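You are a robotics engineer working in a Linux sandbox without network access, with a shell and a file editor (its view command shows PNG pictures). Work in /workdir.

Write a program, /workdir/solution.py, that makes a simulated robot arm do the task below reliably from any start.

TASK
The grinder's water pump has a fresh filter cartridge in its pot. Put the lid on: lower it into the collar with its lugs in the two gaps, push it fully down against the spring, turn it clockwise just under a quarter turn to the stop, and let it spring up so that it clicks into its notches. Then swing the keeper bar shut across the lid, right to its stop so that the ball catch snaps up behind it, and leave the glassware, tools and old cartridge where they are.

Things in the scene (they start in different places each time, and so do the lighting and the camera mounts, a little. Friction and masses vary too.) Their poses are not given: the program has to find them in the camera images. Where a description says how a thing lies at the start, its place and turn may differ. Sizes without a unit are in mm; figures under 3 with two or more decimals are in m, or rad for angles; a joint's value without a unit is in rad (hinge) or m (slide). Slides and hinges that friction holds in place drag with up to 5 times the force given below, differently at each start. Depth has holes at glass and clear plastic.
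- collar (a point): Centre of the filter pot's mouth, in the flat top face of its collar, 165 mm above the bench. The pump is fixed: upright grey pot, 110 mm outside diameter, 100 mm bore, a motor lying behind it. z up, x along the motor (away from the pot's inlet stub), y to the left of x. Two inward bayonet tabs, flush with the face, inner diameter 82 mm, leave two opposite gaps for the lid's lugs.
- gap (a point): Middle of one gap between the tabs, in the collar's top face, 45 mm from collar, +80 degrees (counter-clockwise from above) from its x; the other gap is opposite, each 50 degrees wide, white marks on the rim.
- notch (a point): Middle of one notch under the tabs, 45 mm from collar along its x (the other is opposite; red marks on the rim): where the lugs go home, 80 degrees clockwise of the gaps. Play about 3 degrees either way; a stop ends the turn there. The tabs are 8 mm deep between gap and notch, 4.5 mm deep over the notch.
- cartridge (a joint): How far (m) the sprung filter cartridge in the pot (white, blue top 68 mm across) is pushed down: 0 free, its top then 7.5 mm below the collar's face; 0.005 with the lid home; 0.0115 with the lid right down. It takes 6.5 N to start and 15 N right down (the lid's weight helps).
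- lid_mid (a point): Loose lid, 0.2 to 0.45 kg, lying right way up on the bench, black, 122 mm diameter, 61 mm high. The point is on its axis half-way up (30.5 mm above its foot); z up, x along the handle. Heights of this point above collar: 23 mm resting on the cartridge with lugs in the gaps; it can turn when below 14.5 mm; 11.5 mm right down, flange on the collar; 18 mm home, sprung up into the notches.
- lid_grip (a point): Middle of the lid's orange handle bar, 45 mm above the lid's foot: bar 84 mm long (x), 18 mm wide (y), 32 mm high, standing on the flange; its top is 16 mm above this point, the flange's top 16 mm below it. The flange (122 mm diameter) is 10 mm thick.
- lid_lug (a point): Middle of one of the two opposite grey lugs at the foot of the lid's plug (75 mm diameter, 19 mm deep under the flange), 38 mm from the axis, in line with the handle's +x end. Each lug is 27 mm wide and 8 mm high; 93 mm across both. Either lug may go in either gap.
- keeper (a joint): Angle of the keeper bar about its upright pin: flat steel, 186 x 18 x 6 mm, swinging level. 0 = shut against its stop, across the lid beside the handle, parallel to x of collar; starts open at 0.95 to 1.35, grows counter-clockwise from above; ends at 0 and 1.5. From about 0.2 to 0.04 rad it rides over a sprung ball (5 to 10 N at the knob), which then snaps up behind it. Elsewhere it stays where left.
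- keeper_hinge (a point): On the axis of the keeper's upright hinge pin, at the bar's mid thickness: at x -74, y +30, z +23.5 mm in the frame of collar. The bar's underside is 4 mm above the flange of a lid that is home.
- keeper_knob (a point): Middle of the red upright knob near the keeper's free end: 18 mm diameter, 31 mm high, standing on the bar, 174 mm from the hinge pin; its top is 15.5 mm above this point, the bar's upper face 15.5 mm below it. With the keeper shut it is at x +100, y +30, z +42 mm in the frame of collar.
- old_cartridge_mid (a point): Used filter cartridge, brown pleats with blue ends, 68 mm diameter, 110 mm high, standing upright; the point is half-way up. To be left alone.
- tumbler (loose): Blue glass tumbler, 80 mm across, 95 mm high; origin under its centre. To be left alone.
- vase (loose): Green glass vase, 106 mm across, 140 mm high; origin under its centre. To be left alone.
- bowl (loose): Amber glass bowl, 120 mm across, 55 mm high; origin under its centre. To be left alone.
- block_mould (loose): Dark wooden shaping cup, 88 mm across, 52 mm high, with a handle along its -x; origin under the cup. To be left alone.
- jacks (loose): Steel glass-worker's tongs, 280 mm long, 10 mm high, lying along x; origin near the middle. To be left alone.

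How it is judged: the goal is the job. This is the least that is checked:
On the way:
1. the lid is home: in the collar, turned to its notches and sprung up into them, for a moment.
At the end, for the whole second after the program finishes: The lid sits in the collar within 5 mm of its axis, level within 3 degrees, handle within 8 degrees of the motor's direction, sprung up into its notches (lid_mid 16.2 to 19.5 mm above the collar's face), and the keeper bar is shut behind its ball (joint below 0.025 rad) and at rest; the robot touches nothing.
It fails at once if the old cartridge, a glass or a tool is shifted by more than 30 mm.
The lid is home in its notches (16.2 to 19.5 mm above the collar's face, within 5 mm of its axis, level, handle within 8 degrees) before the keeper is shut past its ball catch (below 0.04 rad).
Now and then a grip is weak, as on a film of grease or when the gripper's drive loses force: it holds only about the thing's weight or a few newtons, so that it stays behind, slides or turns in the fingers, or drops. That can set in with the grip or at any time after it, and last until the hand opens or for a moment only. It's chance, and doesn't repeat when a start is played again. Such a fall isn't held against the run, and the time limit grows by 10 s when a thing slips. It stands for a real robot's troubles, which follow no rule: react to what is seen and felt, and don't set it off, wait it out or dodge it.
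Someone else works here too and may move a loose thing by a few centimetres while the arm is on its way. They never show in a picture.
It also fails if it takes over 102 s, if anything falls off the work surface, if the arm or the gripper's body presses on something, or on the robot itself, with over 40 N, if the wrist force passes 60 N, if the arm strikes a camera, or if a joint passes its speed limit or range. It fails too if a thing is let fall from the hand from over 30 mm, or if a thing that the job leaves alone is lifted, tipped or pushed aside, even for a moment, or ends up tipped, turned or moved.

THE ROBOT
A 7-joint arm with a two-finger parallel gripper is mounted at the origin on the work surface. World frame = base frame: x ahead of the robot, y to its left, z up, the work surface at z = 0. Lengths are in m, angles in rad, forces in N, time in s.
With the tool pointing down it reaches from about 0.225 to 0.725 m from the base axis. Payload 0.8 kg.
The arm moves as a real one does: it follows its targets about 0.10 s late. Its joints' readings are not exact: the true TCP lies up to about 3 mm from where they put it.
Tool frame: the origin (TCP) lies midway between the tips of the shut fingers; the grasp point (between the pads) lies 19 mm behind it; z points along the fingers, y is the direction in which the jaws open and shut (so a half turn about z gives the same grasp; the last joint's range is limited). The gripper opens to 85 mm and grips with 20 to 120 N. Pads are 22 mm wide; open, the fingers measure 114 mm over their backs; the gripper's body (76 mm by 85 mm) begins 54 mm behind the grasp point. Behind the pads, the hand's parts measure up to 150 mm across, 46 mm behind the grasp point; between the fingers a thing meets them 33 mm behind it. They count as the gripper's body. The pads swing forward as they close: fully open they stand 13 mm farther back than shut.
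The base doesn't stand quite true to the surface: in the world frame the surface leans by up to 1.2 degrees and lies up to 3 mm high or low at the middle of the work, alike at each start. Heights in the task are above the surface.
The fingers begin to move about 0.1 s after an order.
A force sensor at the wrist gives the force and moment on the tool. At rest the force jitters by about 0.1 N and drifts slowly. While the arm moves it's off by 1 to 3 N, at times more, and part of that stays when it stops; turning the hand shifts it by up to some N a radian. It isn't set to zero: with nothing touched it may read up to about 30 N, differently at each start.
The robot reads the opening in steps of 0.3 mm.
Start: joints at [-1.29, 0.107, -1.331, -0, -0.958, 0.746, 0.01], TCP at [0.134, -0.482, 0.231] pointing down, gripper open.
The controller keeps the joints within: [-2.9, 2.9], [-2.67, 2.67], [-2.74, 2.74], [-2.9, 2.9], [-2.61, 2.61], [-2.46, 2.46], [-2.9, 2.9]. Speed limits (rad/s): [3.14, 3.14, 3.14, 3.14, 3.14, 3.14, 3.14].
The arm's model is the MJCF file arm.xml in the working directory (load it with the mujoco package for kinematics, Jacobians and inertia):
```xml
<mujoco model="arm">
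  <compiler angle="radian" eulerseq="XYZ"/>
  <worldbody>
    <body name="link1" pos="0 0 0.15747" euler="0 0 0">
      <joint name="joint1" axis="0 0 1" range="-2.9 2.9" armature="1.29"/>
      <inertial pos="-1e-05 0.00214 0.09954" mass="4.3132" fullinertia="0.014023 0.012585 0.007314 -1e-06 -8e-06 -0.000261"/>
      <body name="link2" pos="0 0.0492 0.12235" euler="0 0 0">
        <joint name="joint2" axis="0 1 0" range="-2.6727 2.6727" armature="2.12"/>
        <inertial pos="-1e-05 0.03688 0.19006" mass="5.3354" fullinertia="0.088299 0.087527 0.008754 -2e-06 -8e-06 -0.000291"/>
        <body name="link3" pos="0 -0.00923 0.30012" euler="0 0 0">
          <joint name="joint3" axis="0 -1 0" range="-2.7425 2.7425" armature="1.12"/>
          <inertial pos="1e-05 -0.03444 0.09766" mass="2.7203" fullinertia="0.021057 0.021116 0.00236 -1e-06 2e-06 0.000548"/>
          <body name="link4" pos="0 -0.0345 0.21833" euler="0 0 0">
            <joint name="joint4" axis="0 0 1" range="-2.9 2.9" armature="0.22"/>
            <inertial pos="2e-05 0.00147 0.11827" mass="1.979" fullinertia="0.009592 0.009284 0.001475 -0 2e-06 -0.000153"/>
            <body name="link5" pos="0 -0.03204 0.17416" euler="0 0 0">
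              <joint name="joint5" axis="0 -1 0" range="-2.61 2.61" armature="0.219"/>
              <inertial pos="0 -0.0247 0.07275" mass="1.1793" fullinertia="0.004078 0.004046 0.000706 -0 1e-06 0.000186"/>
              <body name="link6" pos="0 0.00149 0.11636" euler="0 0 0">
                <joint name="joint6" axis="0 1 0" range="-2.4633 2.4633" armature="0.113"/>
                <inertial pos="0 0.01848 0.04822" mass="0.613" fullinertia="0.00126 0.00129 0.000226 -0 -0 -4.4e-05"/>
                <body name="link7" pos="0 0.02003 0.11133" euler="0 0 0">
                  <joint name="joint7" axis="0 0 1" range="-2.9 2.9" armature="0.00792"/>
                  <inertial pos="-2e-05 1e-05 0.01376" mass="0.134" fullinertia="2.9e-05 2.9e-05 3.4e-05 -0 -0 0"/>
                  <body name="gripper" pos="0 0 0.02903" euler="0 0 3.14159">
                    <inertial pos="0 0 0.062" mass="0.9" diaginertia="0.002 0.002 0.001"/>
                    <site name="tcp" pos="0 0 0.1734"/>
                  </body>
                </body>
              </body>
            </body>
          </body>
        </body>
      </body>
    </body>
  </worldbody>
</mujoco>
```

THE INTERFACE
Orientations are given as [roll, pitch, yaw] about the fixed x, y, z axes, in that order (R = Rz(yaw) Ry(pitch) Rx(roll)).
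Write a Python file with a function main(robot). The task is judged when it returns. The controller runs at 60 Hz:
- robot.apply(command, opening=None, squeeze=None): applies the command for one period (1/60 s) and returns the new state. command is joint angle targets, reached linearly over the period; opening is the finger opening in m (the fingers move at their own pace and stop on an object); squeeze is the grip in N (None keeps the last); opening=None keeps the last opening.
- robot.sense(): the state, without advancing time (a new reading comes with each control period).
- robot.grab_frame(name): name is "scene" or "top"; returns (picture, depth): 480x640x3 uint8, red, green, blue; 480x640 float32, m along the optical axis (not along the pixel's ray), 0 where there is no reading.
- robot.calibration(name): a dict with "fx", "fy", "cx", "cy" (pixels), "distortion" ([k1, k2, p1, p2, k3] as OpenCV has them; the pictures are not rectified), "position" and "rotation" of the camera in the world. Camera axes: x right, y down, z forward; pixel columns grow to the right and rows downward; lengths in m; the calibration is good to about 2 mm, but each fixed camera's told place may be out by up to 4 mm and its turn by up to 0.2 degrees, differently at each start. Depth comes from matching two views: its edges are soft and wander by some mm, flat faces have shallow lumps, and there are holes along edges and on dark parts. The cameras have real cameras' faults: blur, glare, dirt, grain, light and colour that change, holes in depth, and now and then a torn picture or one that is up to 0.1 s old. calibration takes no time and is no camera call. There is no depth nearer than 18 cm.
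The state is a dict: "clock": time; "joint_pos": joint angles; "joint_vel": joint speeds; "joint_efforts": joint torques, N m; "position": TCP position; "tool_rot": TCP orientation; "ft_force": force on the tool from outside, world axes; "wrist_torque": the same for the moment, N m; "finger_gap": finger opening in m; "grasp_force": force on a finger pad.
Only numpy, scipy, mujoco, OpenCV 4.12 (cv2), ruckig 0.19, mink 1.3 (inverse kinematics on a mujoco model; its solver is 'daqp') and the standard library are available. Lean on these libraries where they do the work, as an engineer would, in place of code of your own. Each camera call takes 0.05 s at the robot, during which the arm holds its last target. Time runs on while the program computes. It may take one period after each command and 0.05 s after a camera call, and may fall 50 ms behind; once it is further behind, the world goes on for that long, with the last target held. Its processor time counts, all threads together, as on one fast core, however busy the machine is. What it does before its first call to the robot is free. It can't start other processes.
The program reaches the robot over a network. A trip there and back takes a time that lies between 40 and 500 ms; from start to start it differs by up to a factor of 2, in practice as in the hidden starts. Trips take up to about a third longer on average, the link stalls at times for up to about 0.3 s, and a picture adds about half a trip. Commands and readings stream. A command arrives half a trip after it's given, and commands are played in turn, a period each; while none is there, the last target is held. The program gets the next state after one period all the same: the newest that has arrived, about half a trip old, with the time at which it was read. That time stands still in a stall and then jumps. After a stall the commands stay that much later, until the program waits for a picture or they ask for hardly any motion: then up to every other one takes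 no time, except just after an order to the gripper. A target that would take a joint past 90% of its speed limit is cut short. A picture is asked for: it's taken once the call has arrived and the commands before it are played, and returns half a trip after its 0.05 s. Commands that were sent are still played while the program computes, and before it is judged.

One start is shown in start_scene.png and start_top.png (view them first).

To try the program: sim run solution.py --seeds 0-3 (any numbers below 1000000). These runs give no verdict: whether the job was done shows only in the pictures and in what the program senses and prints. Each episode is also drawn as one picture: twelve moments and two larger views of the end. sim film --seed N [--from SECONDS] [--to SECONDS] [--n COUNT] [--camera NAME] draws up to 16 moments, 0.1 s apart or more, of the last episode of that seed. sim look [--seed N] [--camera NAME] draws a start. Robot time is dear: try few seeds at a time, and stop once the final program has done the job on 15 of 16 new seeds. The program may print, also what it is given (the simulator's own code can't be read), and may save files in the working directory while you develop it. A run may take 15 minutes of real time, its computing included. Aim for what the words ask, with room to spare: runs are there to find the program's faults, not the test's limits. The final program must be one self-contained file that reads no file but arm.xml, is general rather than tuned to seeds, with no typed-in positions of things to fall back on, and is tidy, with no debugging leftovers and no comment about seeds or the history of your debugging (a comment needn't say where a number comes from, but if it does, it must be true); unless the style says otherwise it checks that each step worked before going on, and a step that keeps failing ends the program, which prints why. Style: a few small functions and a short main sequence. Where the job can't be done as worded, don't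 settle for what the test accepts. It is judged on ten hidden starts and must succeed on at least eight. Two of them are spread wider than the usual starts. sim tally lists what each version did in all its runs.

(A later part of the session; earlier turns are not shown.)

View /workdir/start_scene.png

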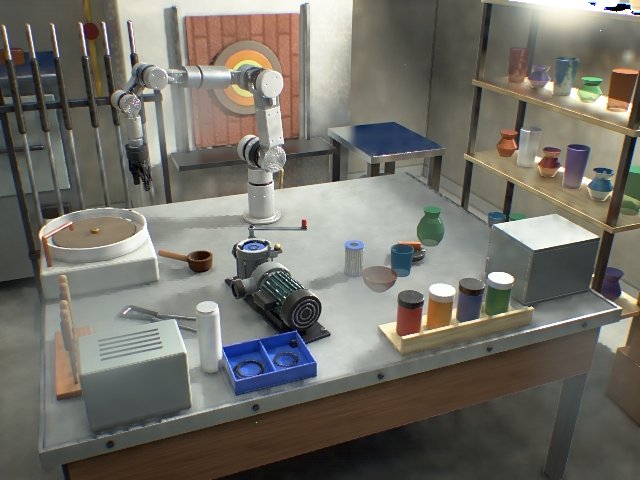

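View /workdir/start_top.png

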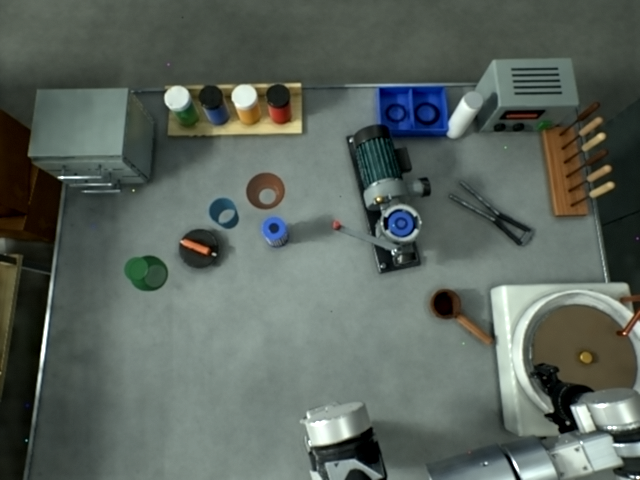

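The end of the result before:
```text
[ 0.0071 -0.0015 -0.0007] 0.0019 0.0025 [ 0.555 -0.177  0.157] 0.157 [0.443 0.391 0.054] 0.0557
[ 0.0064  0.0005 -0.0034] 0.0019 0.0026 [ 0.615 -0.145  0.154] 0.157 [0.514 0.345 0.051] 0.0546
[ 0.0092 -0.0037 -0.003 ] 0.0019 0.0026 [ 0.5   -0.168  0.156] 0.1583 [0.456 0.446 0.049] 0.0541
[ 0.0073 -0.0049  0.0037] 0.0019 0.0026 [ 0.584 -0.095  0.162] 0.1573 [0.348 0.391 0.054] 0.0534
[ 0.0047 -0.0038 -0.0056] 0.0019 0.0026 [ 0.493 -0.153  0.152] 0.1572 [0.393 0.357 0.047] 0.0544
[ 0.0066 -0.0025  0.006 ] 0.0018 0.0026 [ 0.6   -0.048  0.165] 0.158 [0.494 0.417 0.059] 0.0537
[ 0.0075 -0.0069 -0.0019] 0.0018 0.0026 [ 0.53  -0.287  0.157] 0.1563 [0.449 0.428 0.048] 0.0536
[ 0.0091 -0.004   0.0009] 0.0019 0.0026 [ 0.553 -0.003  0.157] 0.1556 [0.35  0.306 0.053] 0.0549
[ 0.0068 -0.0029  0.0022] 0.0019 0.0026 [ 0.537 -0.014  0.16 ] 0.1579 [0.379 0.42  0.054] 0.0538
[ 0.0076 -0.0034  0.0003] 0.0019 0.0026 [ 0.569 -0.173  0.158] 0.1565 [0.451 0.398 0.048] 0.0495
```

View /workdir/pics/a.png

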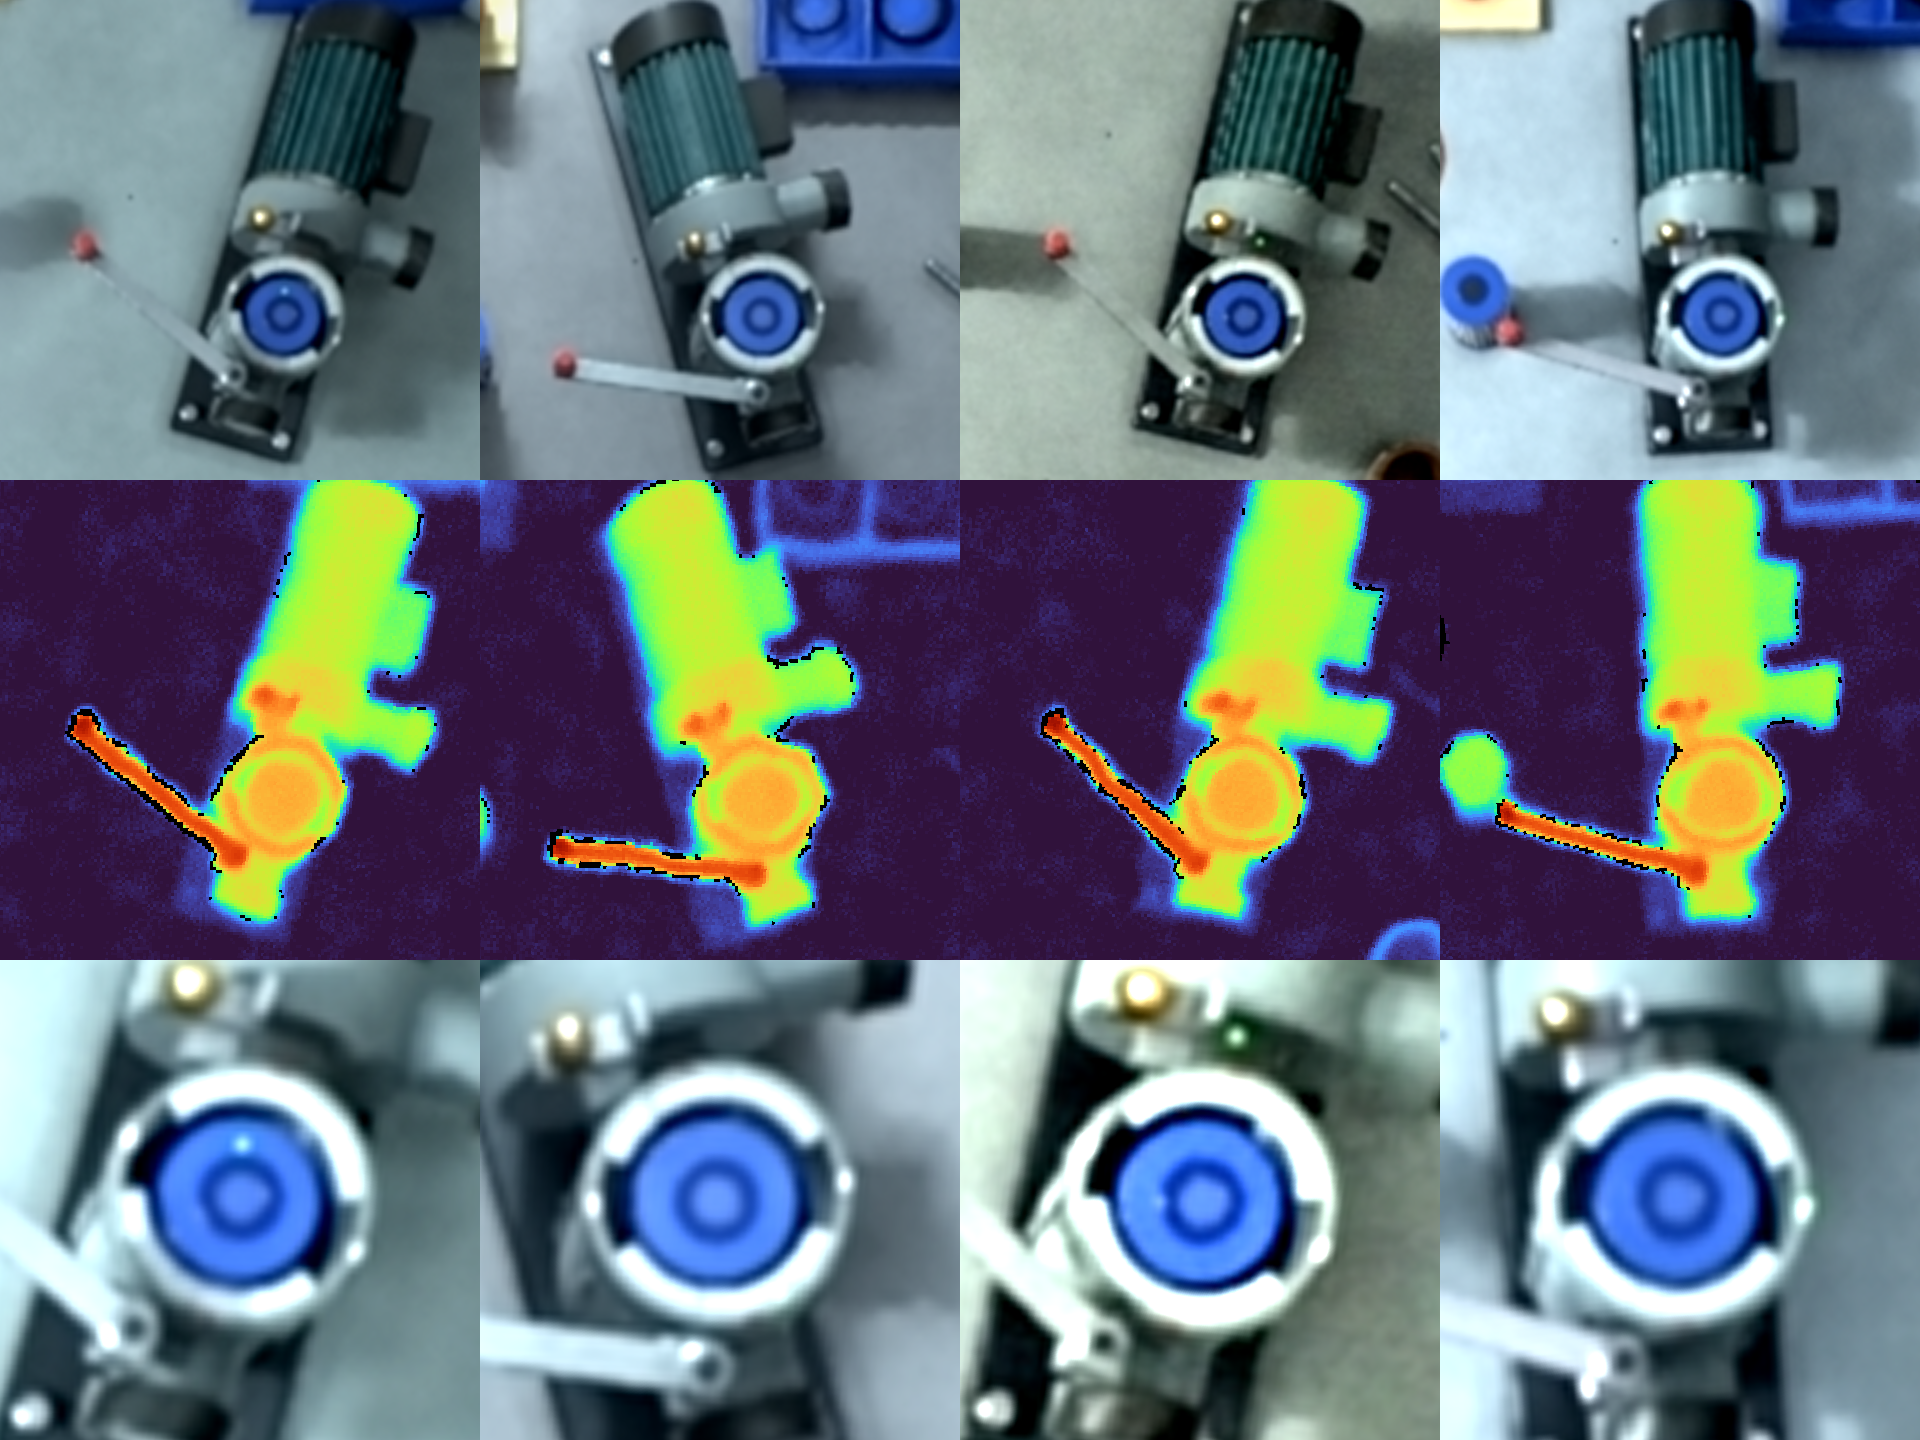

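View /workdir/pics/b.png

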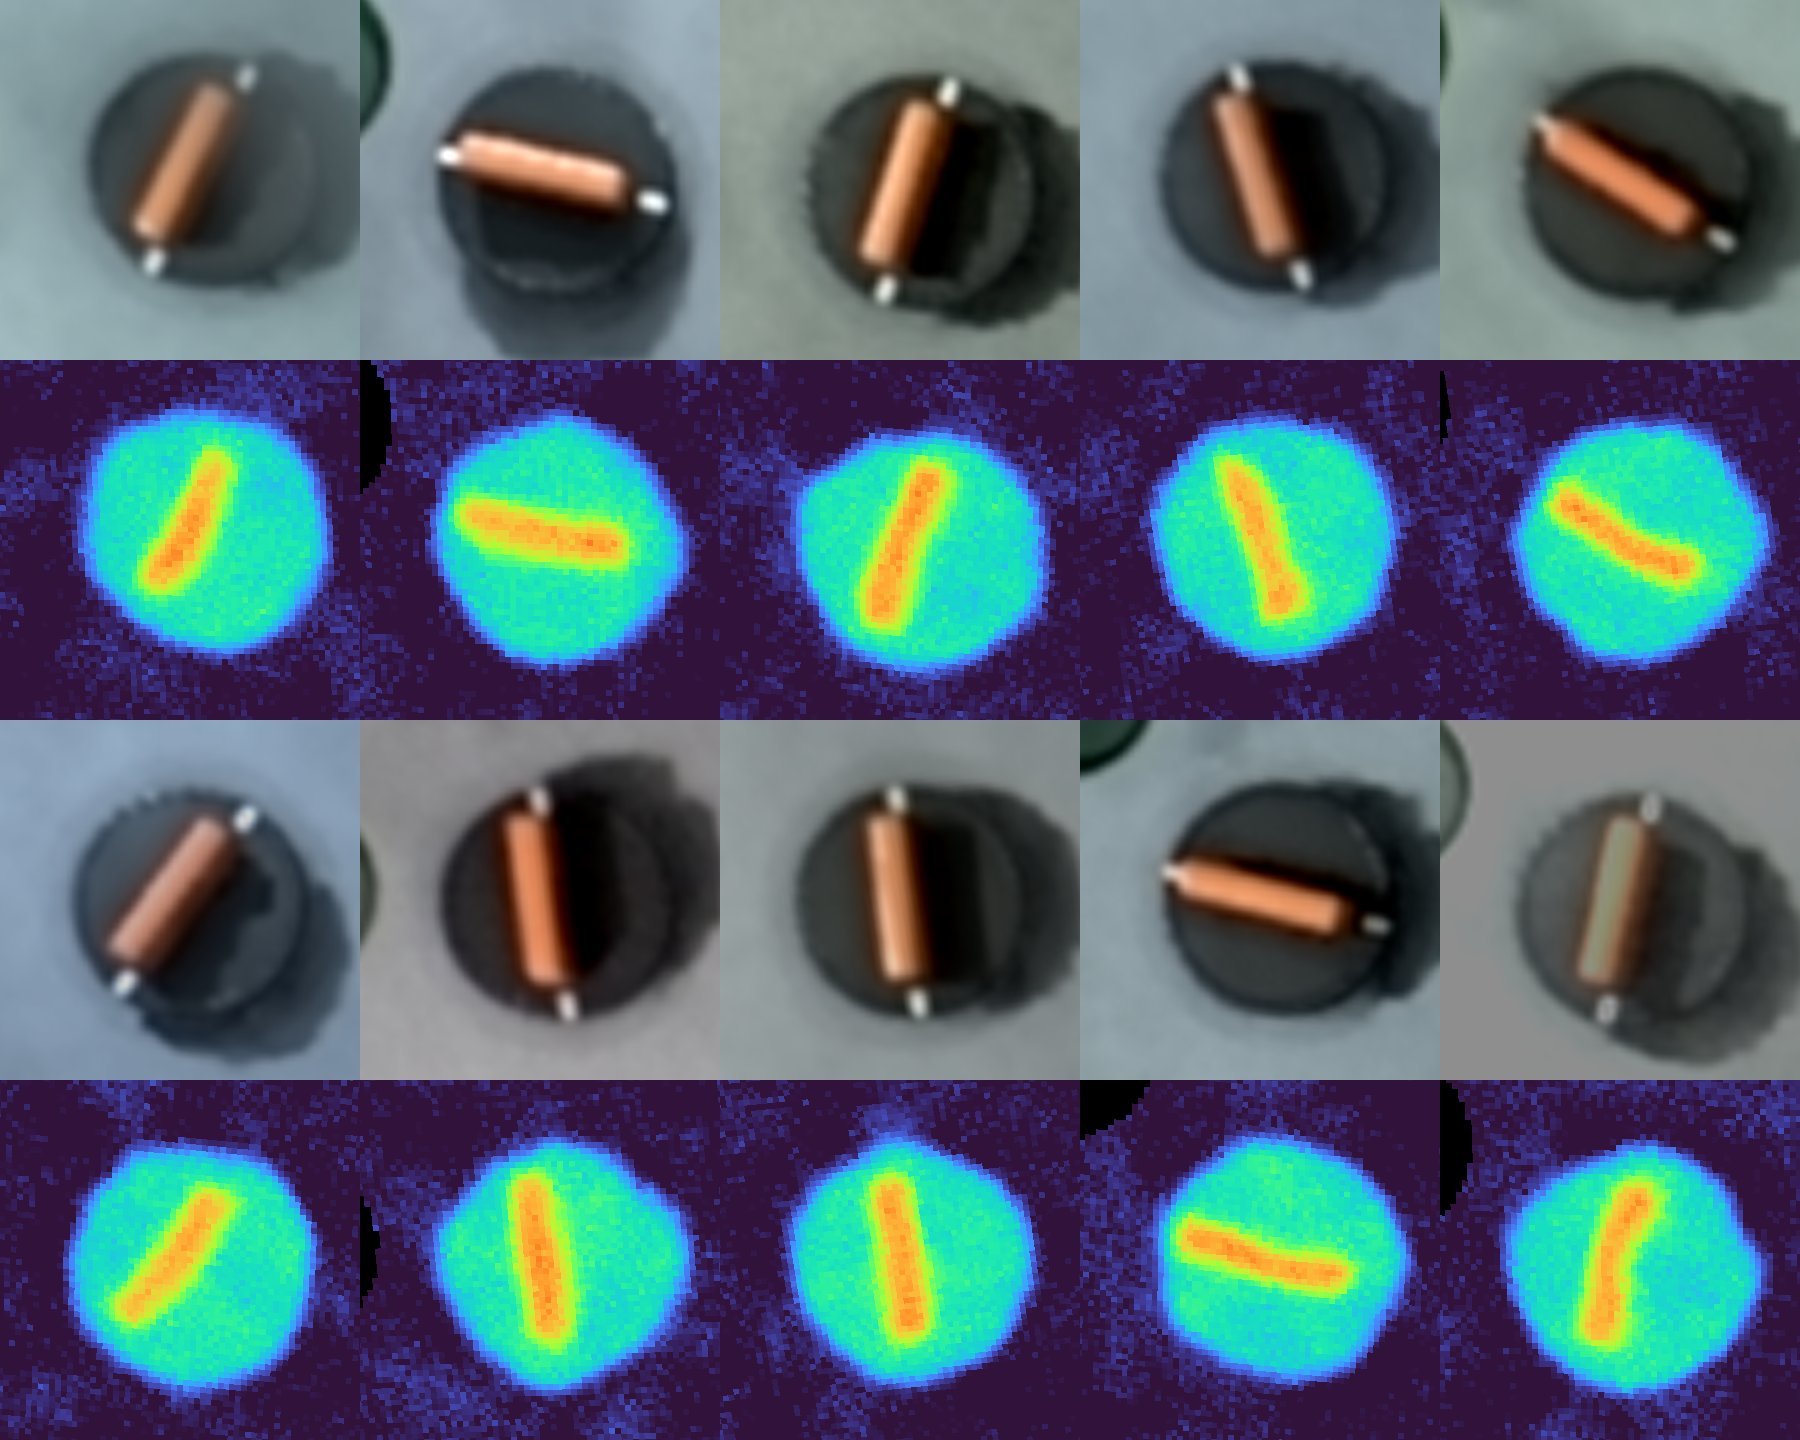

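```bash
cd /workdir; python -c "
import pickle,numpy as np,cv2
d=pickle.load(open('data/s9.pkl','rb'))
im=[f[0][...,::-1] for f in d['top']]+[d['scene'][0][0][...,::-1]]
cv2.imwrite('pics/a.png',np.vstack([np.hstack(im[:3]),np.hstack(im[3:])]))
for i in range(10):
  d=pickle.load(open(f'data/s{i}.pkl','rb'));print([f[0].mean().round(1) for f in d['top']],[(f[1]==0).mean().round(3) for f in d['top']],d['s']['joint_pos'].round(4))
"
```

View /workdir/pics/a.png

```text
[np.float64(105.9), np.float64(105.9), np.float64(105.9), np.float64(105.9), np.float64(105.9)] [np.float64(0.076), np.float64(0.077), np.float64(0.075), np.float64(0.073), np.float64(0.074)] [-1.2899e+00  1.0670e-01 -1.3425e+00  1.3000e-03 -9.6100e-01  7.4610e-01
  1.0100e-02]
[np.float64(118.3), np.float64(118.3), np.float64(118.3), np.float64(118.3), np.float64(118.3)] [np.float64(0.073), np.float64(0.072), np.float64(0.073), np.float64(0.072), np.float64(0.073)] [-1.2899e+00  1.0670e-01 -1.3425e+00  1.3000e-03 -9.6100e-01  7.4610e-01
  1.0100e-02]
[np.float64(83.4), np.float64(83.5), np.float64(83.7), np.float64(83.6), np.float64(84.2)] [np.float64(0.09), np.float64(0.087), np.float64(0.089), np.float64(0.086), np.float64(0.088)] [-1.2899e+00  1.0670e-01 -1.3425e+00  1.3000e-03 -9.6100e-01  7.4610e-01
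  1.0100e-02]
[np.float64(101.5), np.float64(101.5), np.float64(101.5), np.float64(101.5), np.float64(101.4)] [np.float64(0.076), np.float64(0.078), np.float64(0.077), np.float64(0.078), np.float64(0.074)] [-1.2899e+00  1.0670e-01 -1.3425e+00  1.3000e-03 -9.6100e-01  7.4610e-01
  1.0100e-02]
[np.float64(87.3), np.float64(88.9), np.float64(88.8), np.float64(88.5), np.float64(87.6)] [np.float64(0.082), np.float64(0.081), np.float64(0.08), np.float64(0.078), np.float64(0.078)] [-1.2899e+00  1.0670e-01 -1.3425e+00  1.3000e-03 -9.6100e-01  7.4610e-01
  1.0100e-02]
[np.float64(135.8), np.float64(135.8), np.float64(135.8), np.float64(135.8), np.float64(135.8)] [np.float64(0.082), np.float64(0.084), np.float64(0.083), np.float64(0.081), np.float64(0.084)] [-1.2899e+00  1.0670e-01 -1.3425e+00  1.3000e-03 -9.6100e-01  7.4610e-01
  1.0100e-02]
[np.float64(93.2), np.float64(92.1), np.float64(93.2), np.float64(92.4), np.float64(92.6)] [np.float64(0.078), np.float64(0.08), np.float64(0.08), np.float64(0.08), np.float64(0.079)] [-1.2899e+00  1.0670e-01 -1.3425e+00  1.3000e-03 -9.6100e-01  7.4610e-01
  1.0100e-02]
[np.float64(101.9), np.float64(101.7), np.float64(101.7), np.float64(101.7), np.float64(101.9)] [np.float64(0.078), np.float64(0.079), np.float64(0.079), np.float64(0.08), np.float64(0.079)] [-1.2899e+00  1.0670e-01 -1.3425e+00  1.3000e-03 -9.6100e-01  7.4610e-01
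  1.0100e-02]
[np.float64(62.9), np.float64(62.6), np.float64(61.8), np.float64(62.8), np.float64(61.9)] [np.float64(0.092), np.float64(0.102), np.float64(0.098), np.float64(0.098), np.float64(0.103)] [-1.2899e+00  1.0670e-01 -1.3425e+00  1.3000e-03 -9.6100e-01  7.4610e-01
  1.0100e-02]
[np.float64(178.5), np.float64(178.2), np.float64(178.6), np.float64(178.4), np.float64(178.6)] [np.float64(0.072), np.float64(0.074), np.float64(0.071), np.float64(0.069), np.float64(0.072)] [-1.2899e+00  1.0670e-01 -1.3425e+00  1.3000e-03 -9.6100e-01  7.4610e-01
  1.0100e-02]
```

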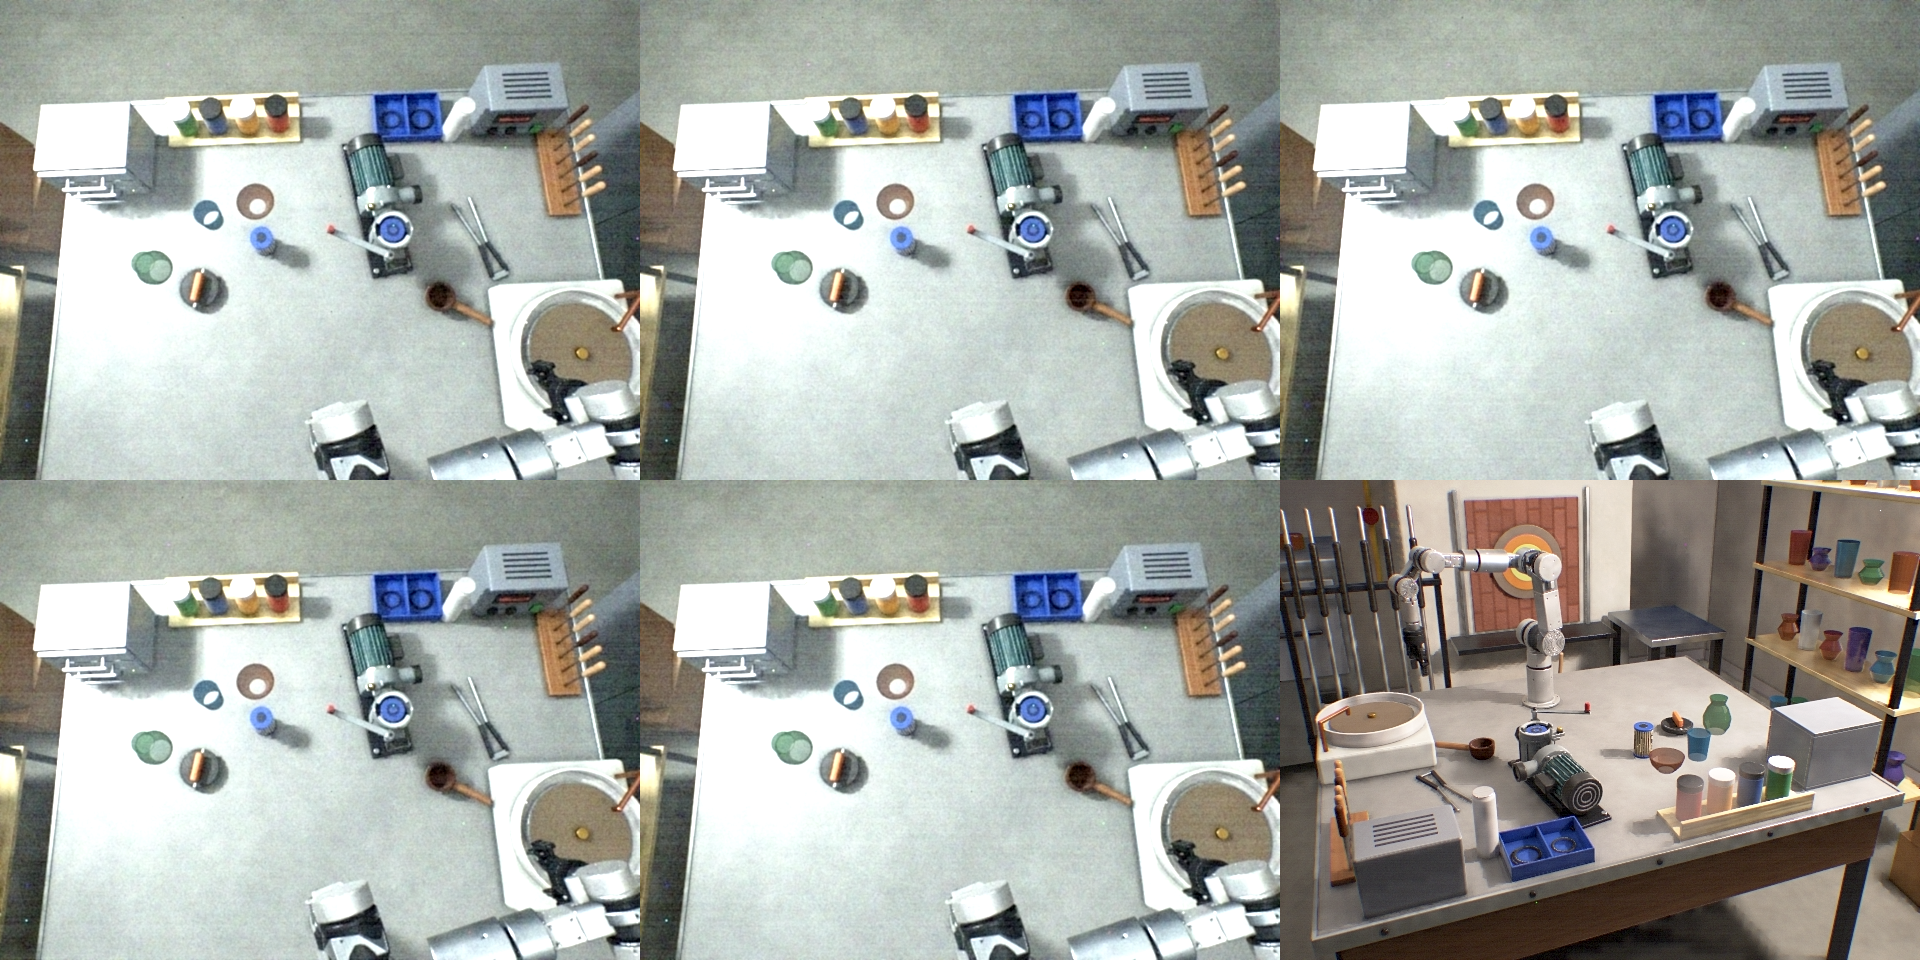

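```bash
cd /workdir; cat > vis.py <<'E'
import cv2
import numpy as np
from scipy import ndimage
from scipy.optimize import least_squares
from scipy.spatial.transform import Rotation
from scipy.special import expit
COLLAR_HEIGHT=.165
class Trouble(Exception): pass

def unit(angle):
    return np.array([np.cos(angle), np.sin(angle)])

def turned(xy, angle):
    c, s = unit(angle)
    return np.asarray(xy) @ np.array([[c, s], [-s, c]])

def wrap(angle, period=2 * np.pi):
    return (angle + period / 2) % period - period / 2

class View:
    def __init__(self, robot, frames=3, bench=None):
        cal = robot.calibration("top")
        pictures, depths = zip(*(robot.grab_frame("top") for _ in range(frames)))
        self.rgb = np.median(pictures, axis=0)
        depth = np.ma.median(np.ma.masked_equal(depths, 0), axis=0).filled(np.nan)
        lens = np.array([[cal["fx"], 0, cal["cx"]], [0, cal["fy"], cal["cy"]], [0, 0, 1]])
        pixels = np.dstack(np.meshgrid(np.arange(640.0), np.arange(480.0))).reshape(-1, 1, 2)
        flat = cv2.undistortPoints(pixels, lens, np.asarray(cal["distortion"])).reshape(480, 640, 2)
        self.rays = np.dstack([flat, np.ones((480, 640))]) @ Rotation.from_euler("xyz", cal["rotation"]).as_matrix().T
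        self.eye = np.array(cal["position"])
        P = self.eye + self.rays * depth[..., None]
        self.xy=P[...,:2]
        self.bench = fit_bench(P) if bench is None else bench
        self.height = P[..., 2] - self.xy @ self.bench[:2] - self.bench[2]

    def at_height(self, mask, height):
        normal = np.append(-self.bench[:2], 1)
        rays = self.rays[mask]
        return self.eye[:2] + rays[..., :2] * ((height + self.bench[2] - self.eye @ normal) / (rays @ normal))[..., None]

def fit_bench(P):
    P=P[::3,::3].reshape(-1,3)
    P=P[(np.hypot(P[:,0],P[:,1])<.8)&(P[:,0]>.15)]
    A=np.c_[P[:,:2],np.ones(len(P))];w=np.zeros(3)
    for t in (.025,.008,.005,.005):
        m=abs(A@w-P[:,2])<t
        w=np.linalg.lstsq(A[m],P[m,2],rcond=None)[0]
    return w

def disc(r): return lambda x,y: r-np.hypot(x,y)
def bars(hl,hw,at=0): return lambda x,y: np.minimum(hl-abs(abs(x)-at),hw-abs(y))
def tabs(x,y):
    r=np.hypot(x,y)
    off=abs(wrap(np.arctan2(y,x)-np.radians(80),np.pi))-np.radians(25)
    return np.maximum(r-.05,np.minimum(r-.041,r*off))
COLLAR=[(-.0075,disc(.034)),(-.0075,disc(.017)),(-.0075,disc(.011)),(-.007,tabs),(0,tabs)]
LID=[(.019,disc(.061)),(.029,disc(.061)),(.029,bars(.006,.003,.053)),(.040,bars(.042,.009)),(.058,bars(.042,.009))]

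def fit_shape(view,layers,base,pose,mask,blur=.0011):
    spots=[view.at_height(mask,base+h) for h,_ in layers]
    seen=view.rgb[mask]
    def misfit(p):
        cover=np.ones((len(seen),1))
        for xy,(_,shape) in zip(spots,layers):
            a=expit(shape(*turned(xy-p[:2],-p[2]).T)/blur)[:,None]
            cover=np.hstack([cover*(1-a),a])
        return (cover@np.linalg.lstsq(cover,seen,rcond=None)[0]-seen).ravel()
    f=least_squares(misfit,pose,x_scale=[.001,.001,.02],loss='soft_l1',f_scale=15,max_nfev=30)
    return f.x,1-np.mean(f.fun**2)/seen.var(0).mean()

def blobs(mask,least):
    lab,n=ndimage.label(mask)
    return [lab==i for i in np.flatnonzero(np.bincount(lab.ravel())>=least) if i]
def near(view,xy,h,r): return np.linalg.norm(view.at_height(...,h)-xy,axis=-1)<r

def find_collar(v):
    r,g,b=np.moveaxis(v.rgb,-1,0)
    m=max(blobs((b>1.25*np.maximum(r,g)+5)&(abs(v.height-.157)<.015),100),key=np.sum)
    c=v.at_height(m,.1575).mean(0)
    d=v.xy-c; dist=np.linalg.norm(d,axis=-1)
    mot=max(blobs((dist>.14)&(dist<.26)&(abs(v.height-.14)<.017),100),key=np.sum)
    a=d[mot].mean(0); yaw=np.arctan2(a[1],a[0])
    p,q=fit_shape(v,COLLAR,.165,[*c,yaw],near(v,c,.165,.052))
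    return p,q,c,yaw
def find_lid(v):
    r,g,b=np.moveaxis(v.rgb,-1,0)
    out=[]
    for m in blobs((r>1.2*b+12)&(v.height>.035)&(v.height<.26)&(np.linalg.norm(v.xy,axis=-1)<.78),60):
        if m.sum()>600: continue
        xy=v.at_height(m,.058);c=xy.mean(0);w,V=np.linalg.eigh(np.cov(xy.T))
        p,q=fit_shape(v,LID,0,[*c,np.arctan2(V[1,1],V[0,1])],near(v,c,.029,.07))
        out.append((q,p,c,np.sqrt(12*w)))
    return out
E
cat > t.py <<'E'
from vis import *
import pickle,time
np.set_printoptions(precision=2,suppress=True,linewidth=200)
class F:
    def __init__(s,d,k=0): s.d=d;s.k=k
    def calibration(s,n): return s.d['cal_'+n]
    def grab_frame(s,n): s.k+=1; return s.d[n][s.k-1]
def ortho(v,d,p,h,S,n,off=(0,0)):
    c=d['cal_top'];K=np.array([[c['fx'],0,c['cx']],[0,c['fy'],c['cy']],[0,0,1]]);R=Rotation.from_euler('xyz',c['rotation']).as_matrix()
    g=np.linspace(S,-S,n);XY=turned(np.dstack(np.meshgrid(g,g,indexing='ij'))+off,p[2])+p[:2]
    W=np.dstack([XY,h+XY@v.bench[:2]+v.bench[2]])
    u=cv2.projectPoints(((W-v.eye)@R).reshape(-1,3),np.zeros(3),np.zeros(3),K,c['distortion'])[0].reshape(n,n,2).astype(np.float32)
    return cv2.remap(v.rgb.astype(np.float32),u,None,cv2.INTER_CUBIC)[...,::-1]
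if __name__=='__main__':
  A=[];B=[];O={}
  for i in range(10):
    d=pickle.load(open(f'data/s{i}.pkl','rb'));t=time.process_time();v=View(F(d));t1=time.process_time()
    p,q,c,yaw=find_collar(v);t2=time.process_time()
    r,g,b=np.moveaxis(v.rgb,-1,0)
    hinge=p[:2]+turned([-.074,.03],p[2]);xy=v.at_height(...,.218);m=(abs(np.linalg.norm(xy-hinge,axis=-1)-.174)<.025)&(r>1.4*g+10)&(r>1.3*b)&(turned(xy-hinge,-p[2])[...,1]>0)
    m=max(blobs(m,10),key=np.sum);k=xy[m].mean(0)
    print(i,p[:2]*1e3,(p[:2]-c)*1e3,np.degrees([p[2],yaw-p[2]]),round(q,2),'knob',round(np.linalg.norm(k-hinge)*1e3,1),np.array([t1-t,t2-t1]))
    L=find_lid(v)
    for q,l,c,s in L: print('      lid',round(q,2),l[:2]*1e3,(l[:2]-c)*1e3,s*1e3)
    A.append(ortho(v,d,p,.185,.13,380,(.02,0)));B.append(ortho(v,d,max(L,key=lambda x:x[0])[1],.029,.076,380))
    for nm,bb in(('meas',v.bench),('fix',np.array([.0072,-.0033,-.0036]))):
        v.bench=bb;o=ortho(v,d,np.array([.5,0,0]),0,.9,900).mean(2);o=cv2.GaussianBlur(o,(0,0),1.2)/cv2.GaussianBlur(o+5,(0,0),8);O[nm,i]=o
  cv2.imwrite('pics/a.png',np.vstack([np.hstack(A[:5]),np.hstack(A[5:]),np.hstack(B[:3]+[np.mean(B,0),np.mean(A,0)])]))
E
OMP_NUM_THREADS=1 python t.py
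```

View /workdir/pics/a.png

```text
0 [ 557.58 -177.69] [ 2.27 -0.42] [-17.01   0.17] 0.82 knob 171.2 [0.11 0.05]
      lid 0.7 [453.61 389.1 ] [4.4 0.9] [27.35 75.38]
      lid 0.38 [ 309.27 -332.83] [30.17  9.48] [ 34.13 165.58]
      lid 0.2 [ 222.41 -683.43] [15.48 23.32] [42.18 48.84]
1 [ 618.5  -144.29] [ 2.36 -0.25] [15.7  -0.06] 0.91 knob 173.7 [0.09 0.04]
      lid 0.69 [520.63 345.54] [3.52 2.98] [29.09 83.79]
      lid 0.4 [ 268.75 -339.87] [16.64 12.76] [ 14.08 105.42]
      lid 0.31 [ 177.08 -720.07] [-26.61 -18.38] [37.45 40.6 ]
2 [ 501.08 -169.01] [ 0.88 -1.53] [-14.16  -0.96] 0.89 knob 171.0 [0.09 0.04]
      lid 0.61 [454.8  446.94] [1.25 2.41] [29.49 89.91]
      lid 0.51 [ 347.97 -386.98] [42.41 -1.13] [ 67.23 206.14]
3 [586.15 -94.59] [2.09 0.51] [ 2.76 -0.09] 0.91 knob 170.4 [0.09 0.04]
      lid 0.6 [349.32 393.21] [2.02 2.46] [26.1  85.57]
      lid 0.38 [ 299.07 -382.83] [31.99  7.61] [ 48.32 196.38]
      lid 0.25 [ 193.53 -707.56] [-11.28  -0.41] [44.18 51.47]
4 [ 494.01 -153.35] [1.14 0.26] [-15.36   1.01] 0.93 knob 169.7 [0.09 0.04]
      lid 0.68 [392.43 353.78] [-0.79 -0.52] [26.38 88.2 ]
      lid 0.49 [ 342.47 -357.47] [46.43  1.58] [ 39.93 199.83]
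Traceback (most recent call last):
  File "/workdir/t.py", line 21, in <module>
    m=max(blobs(m,10),key=np.sum);k=xy[m].mean(0)
ValueError: max() iterable argument is empty
```

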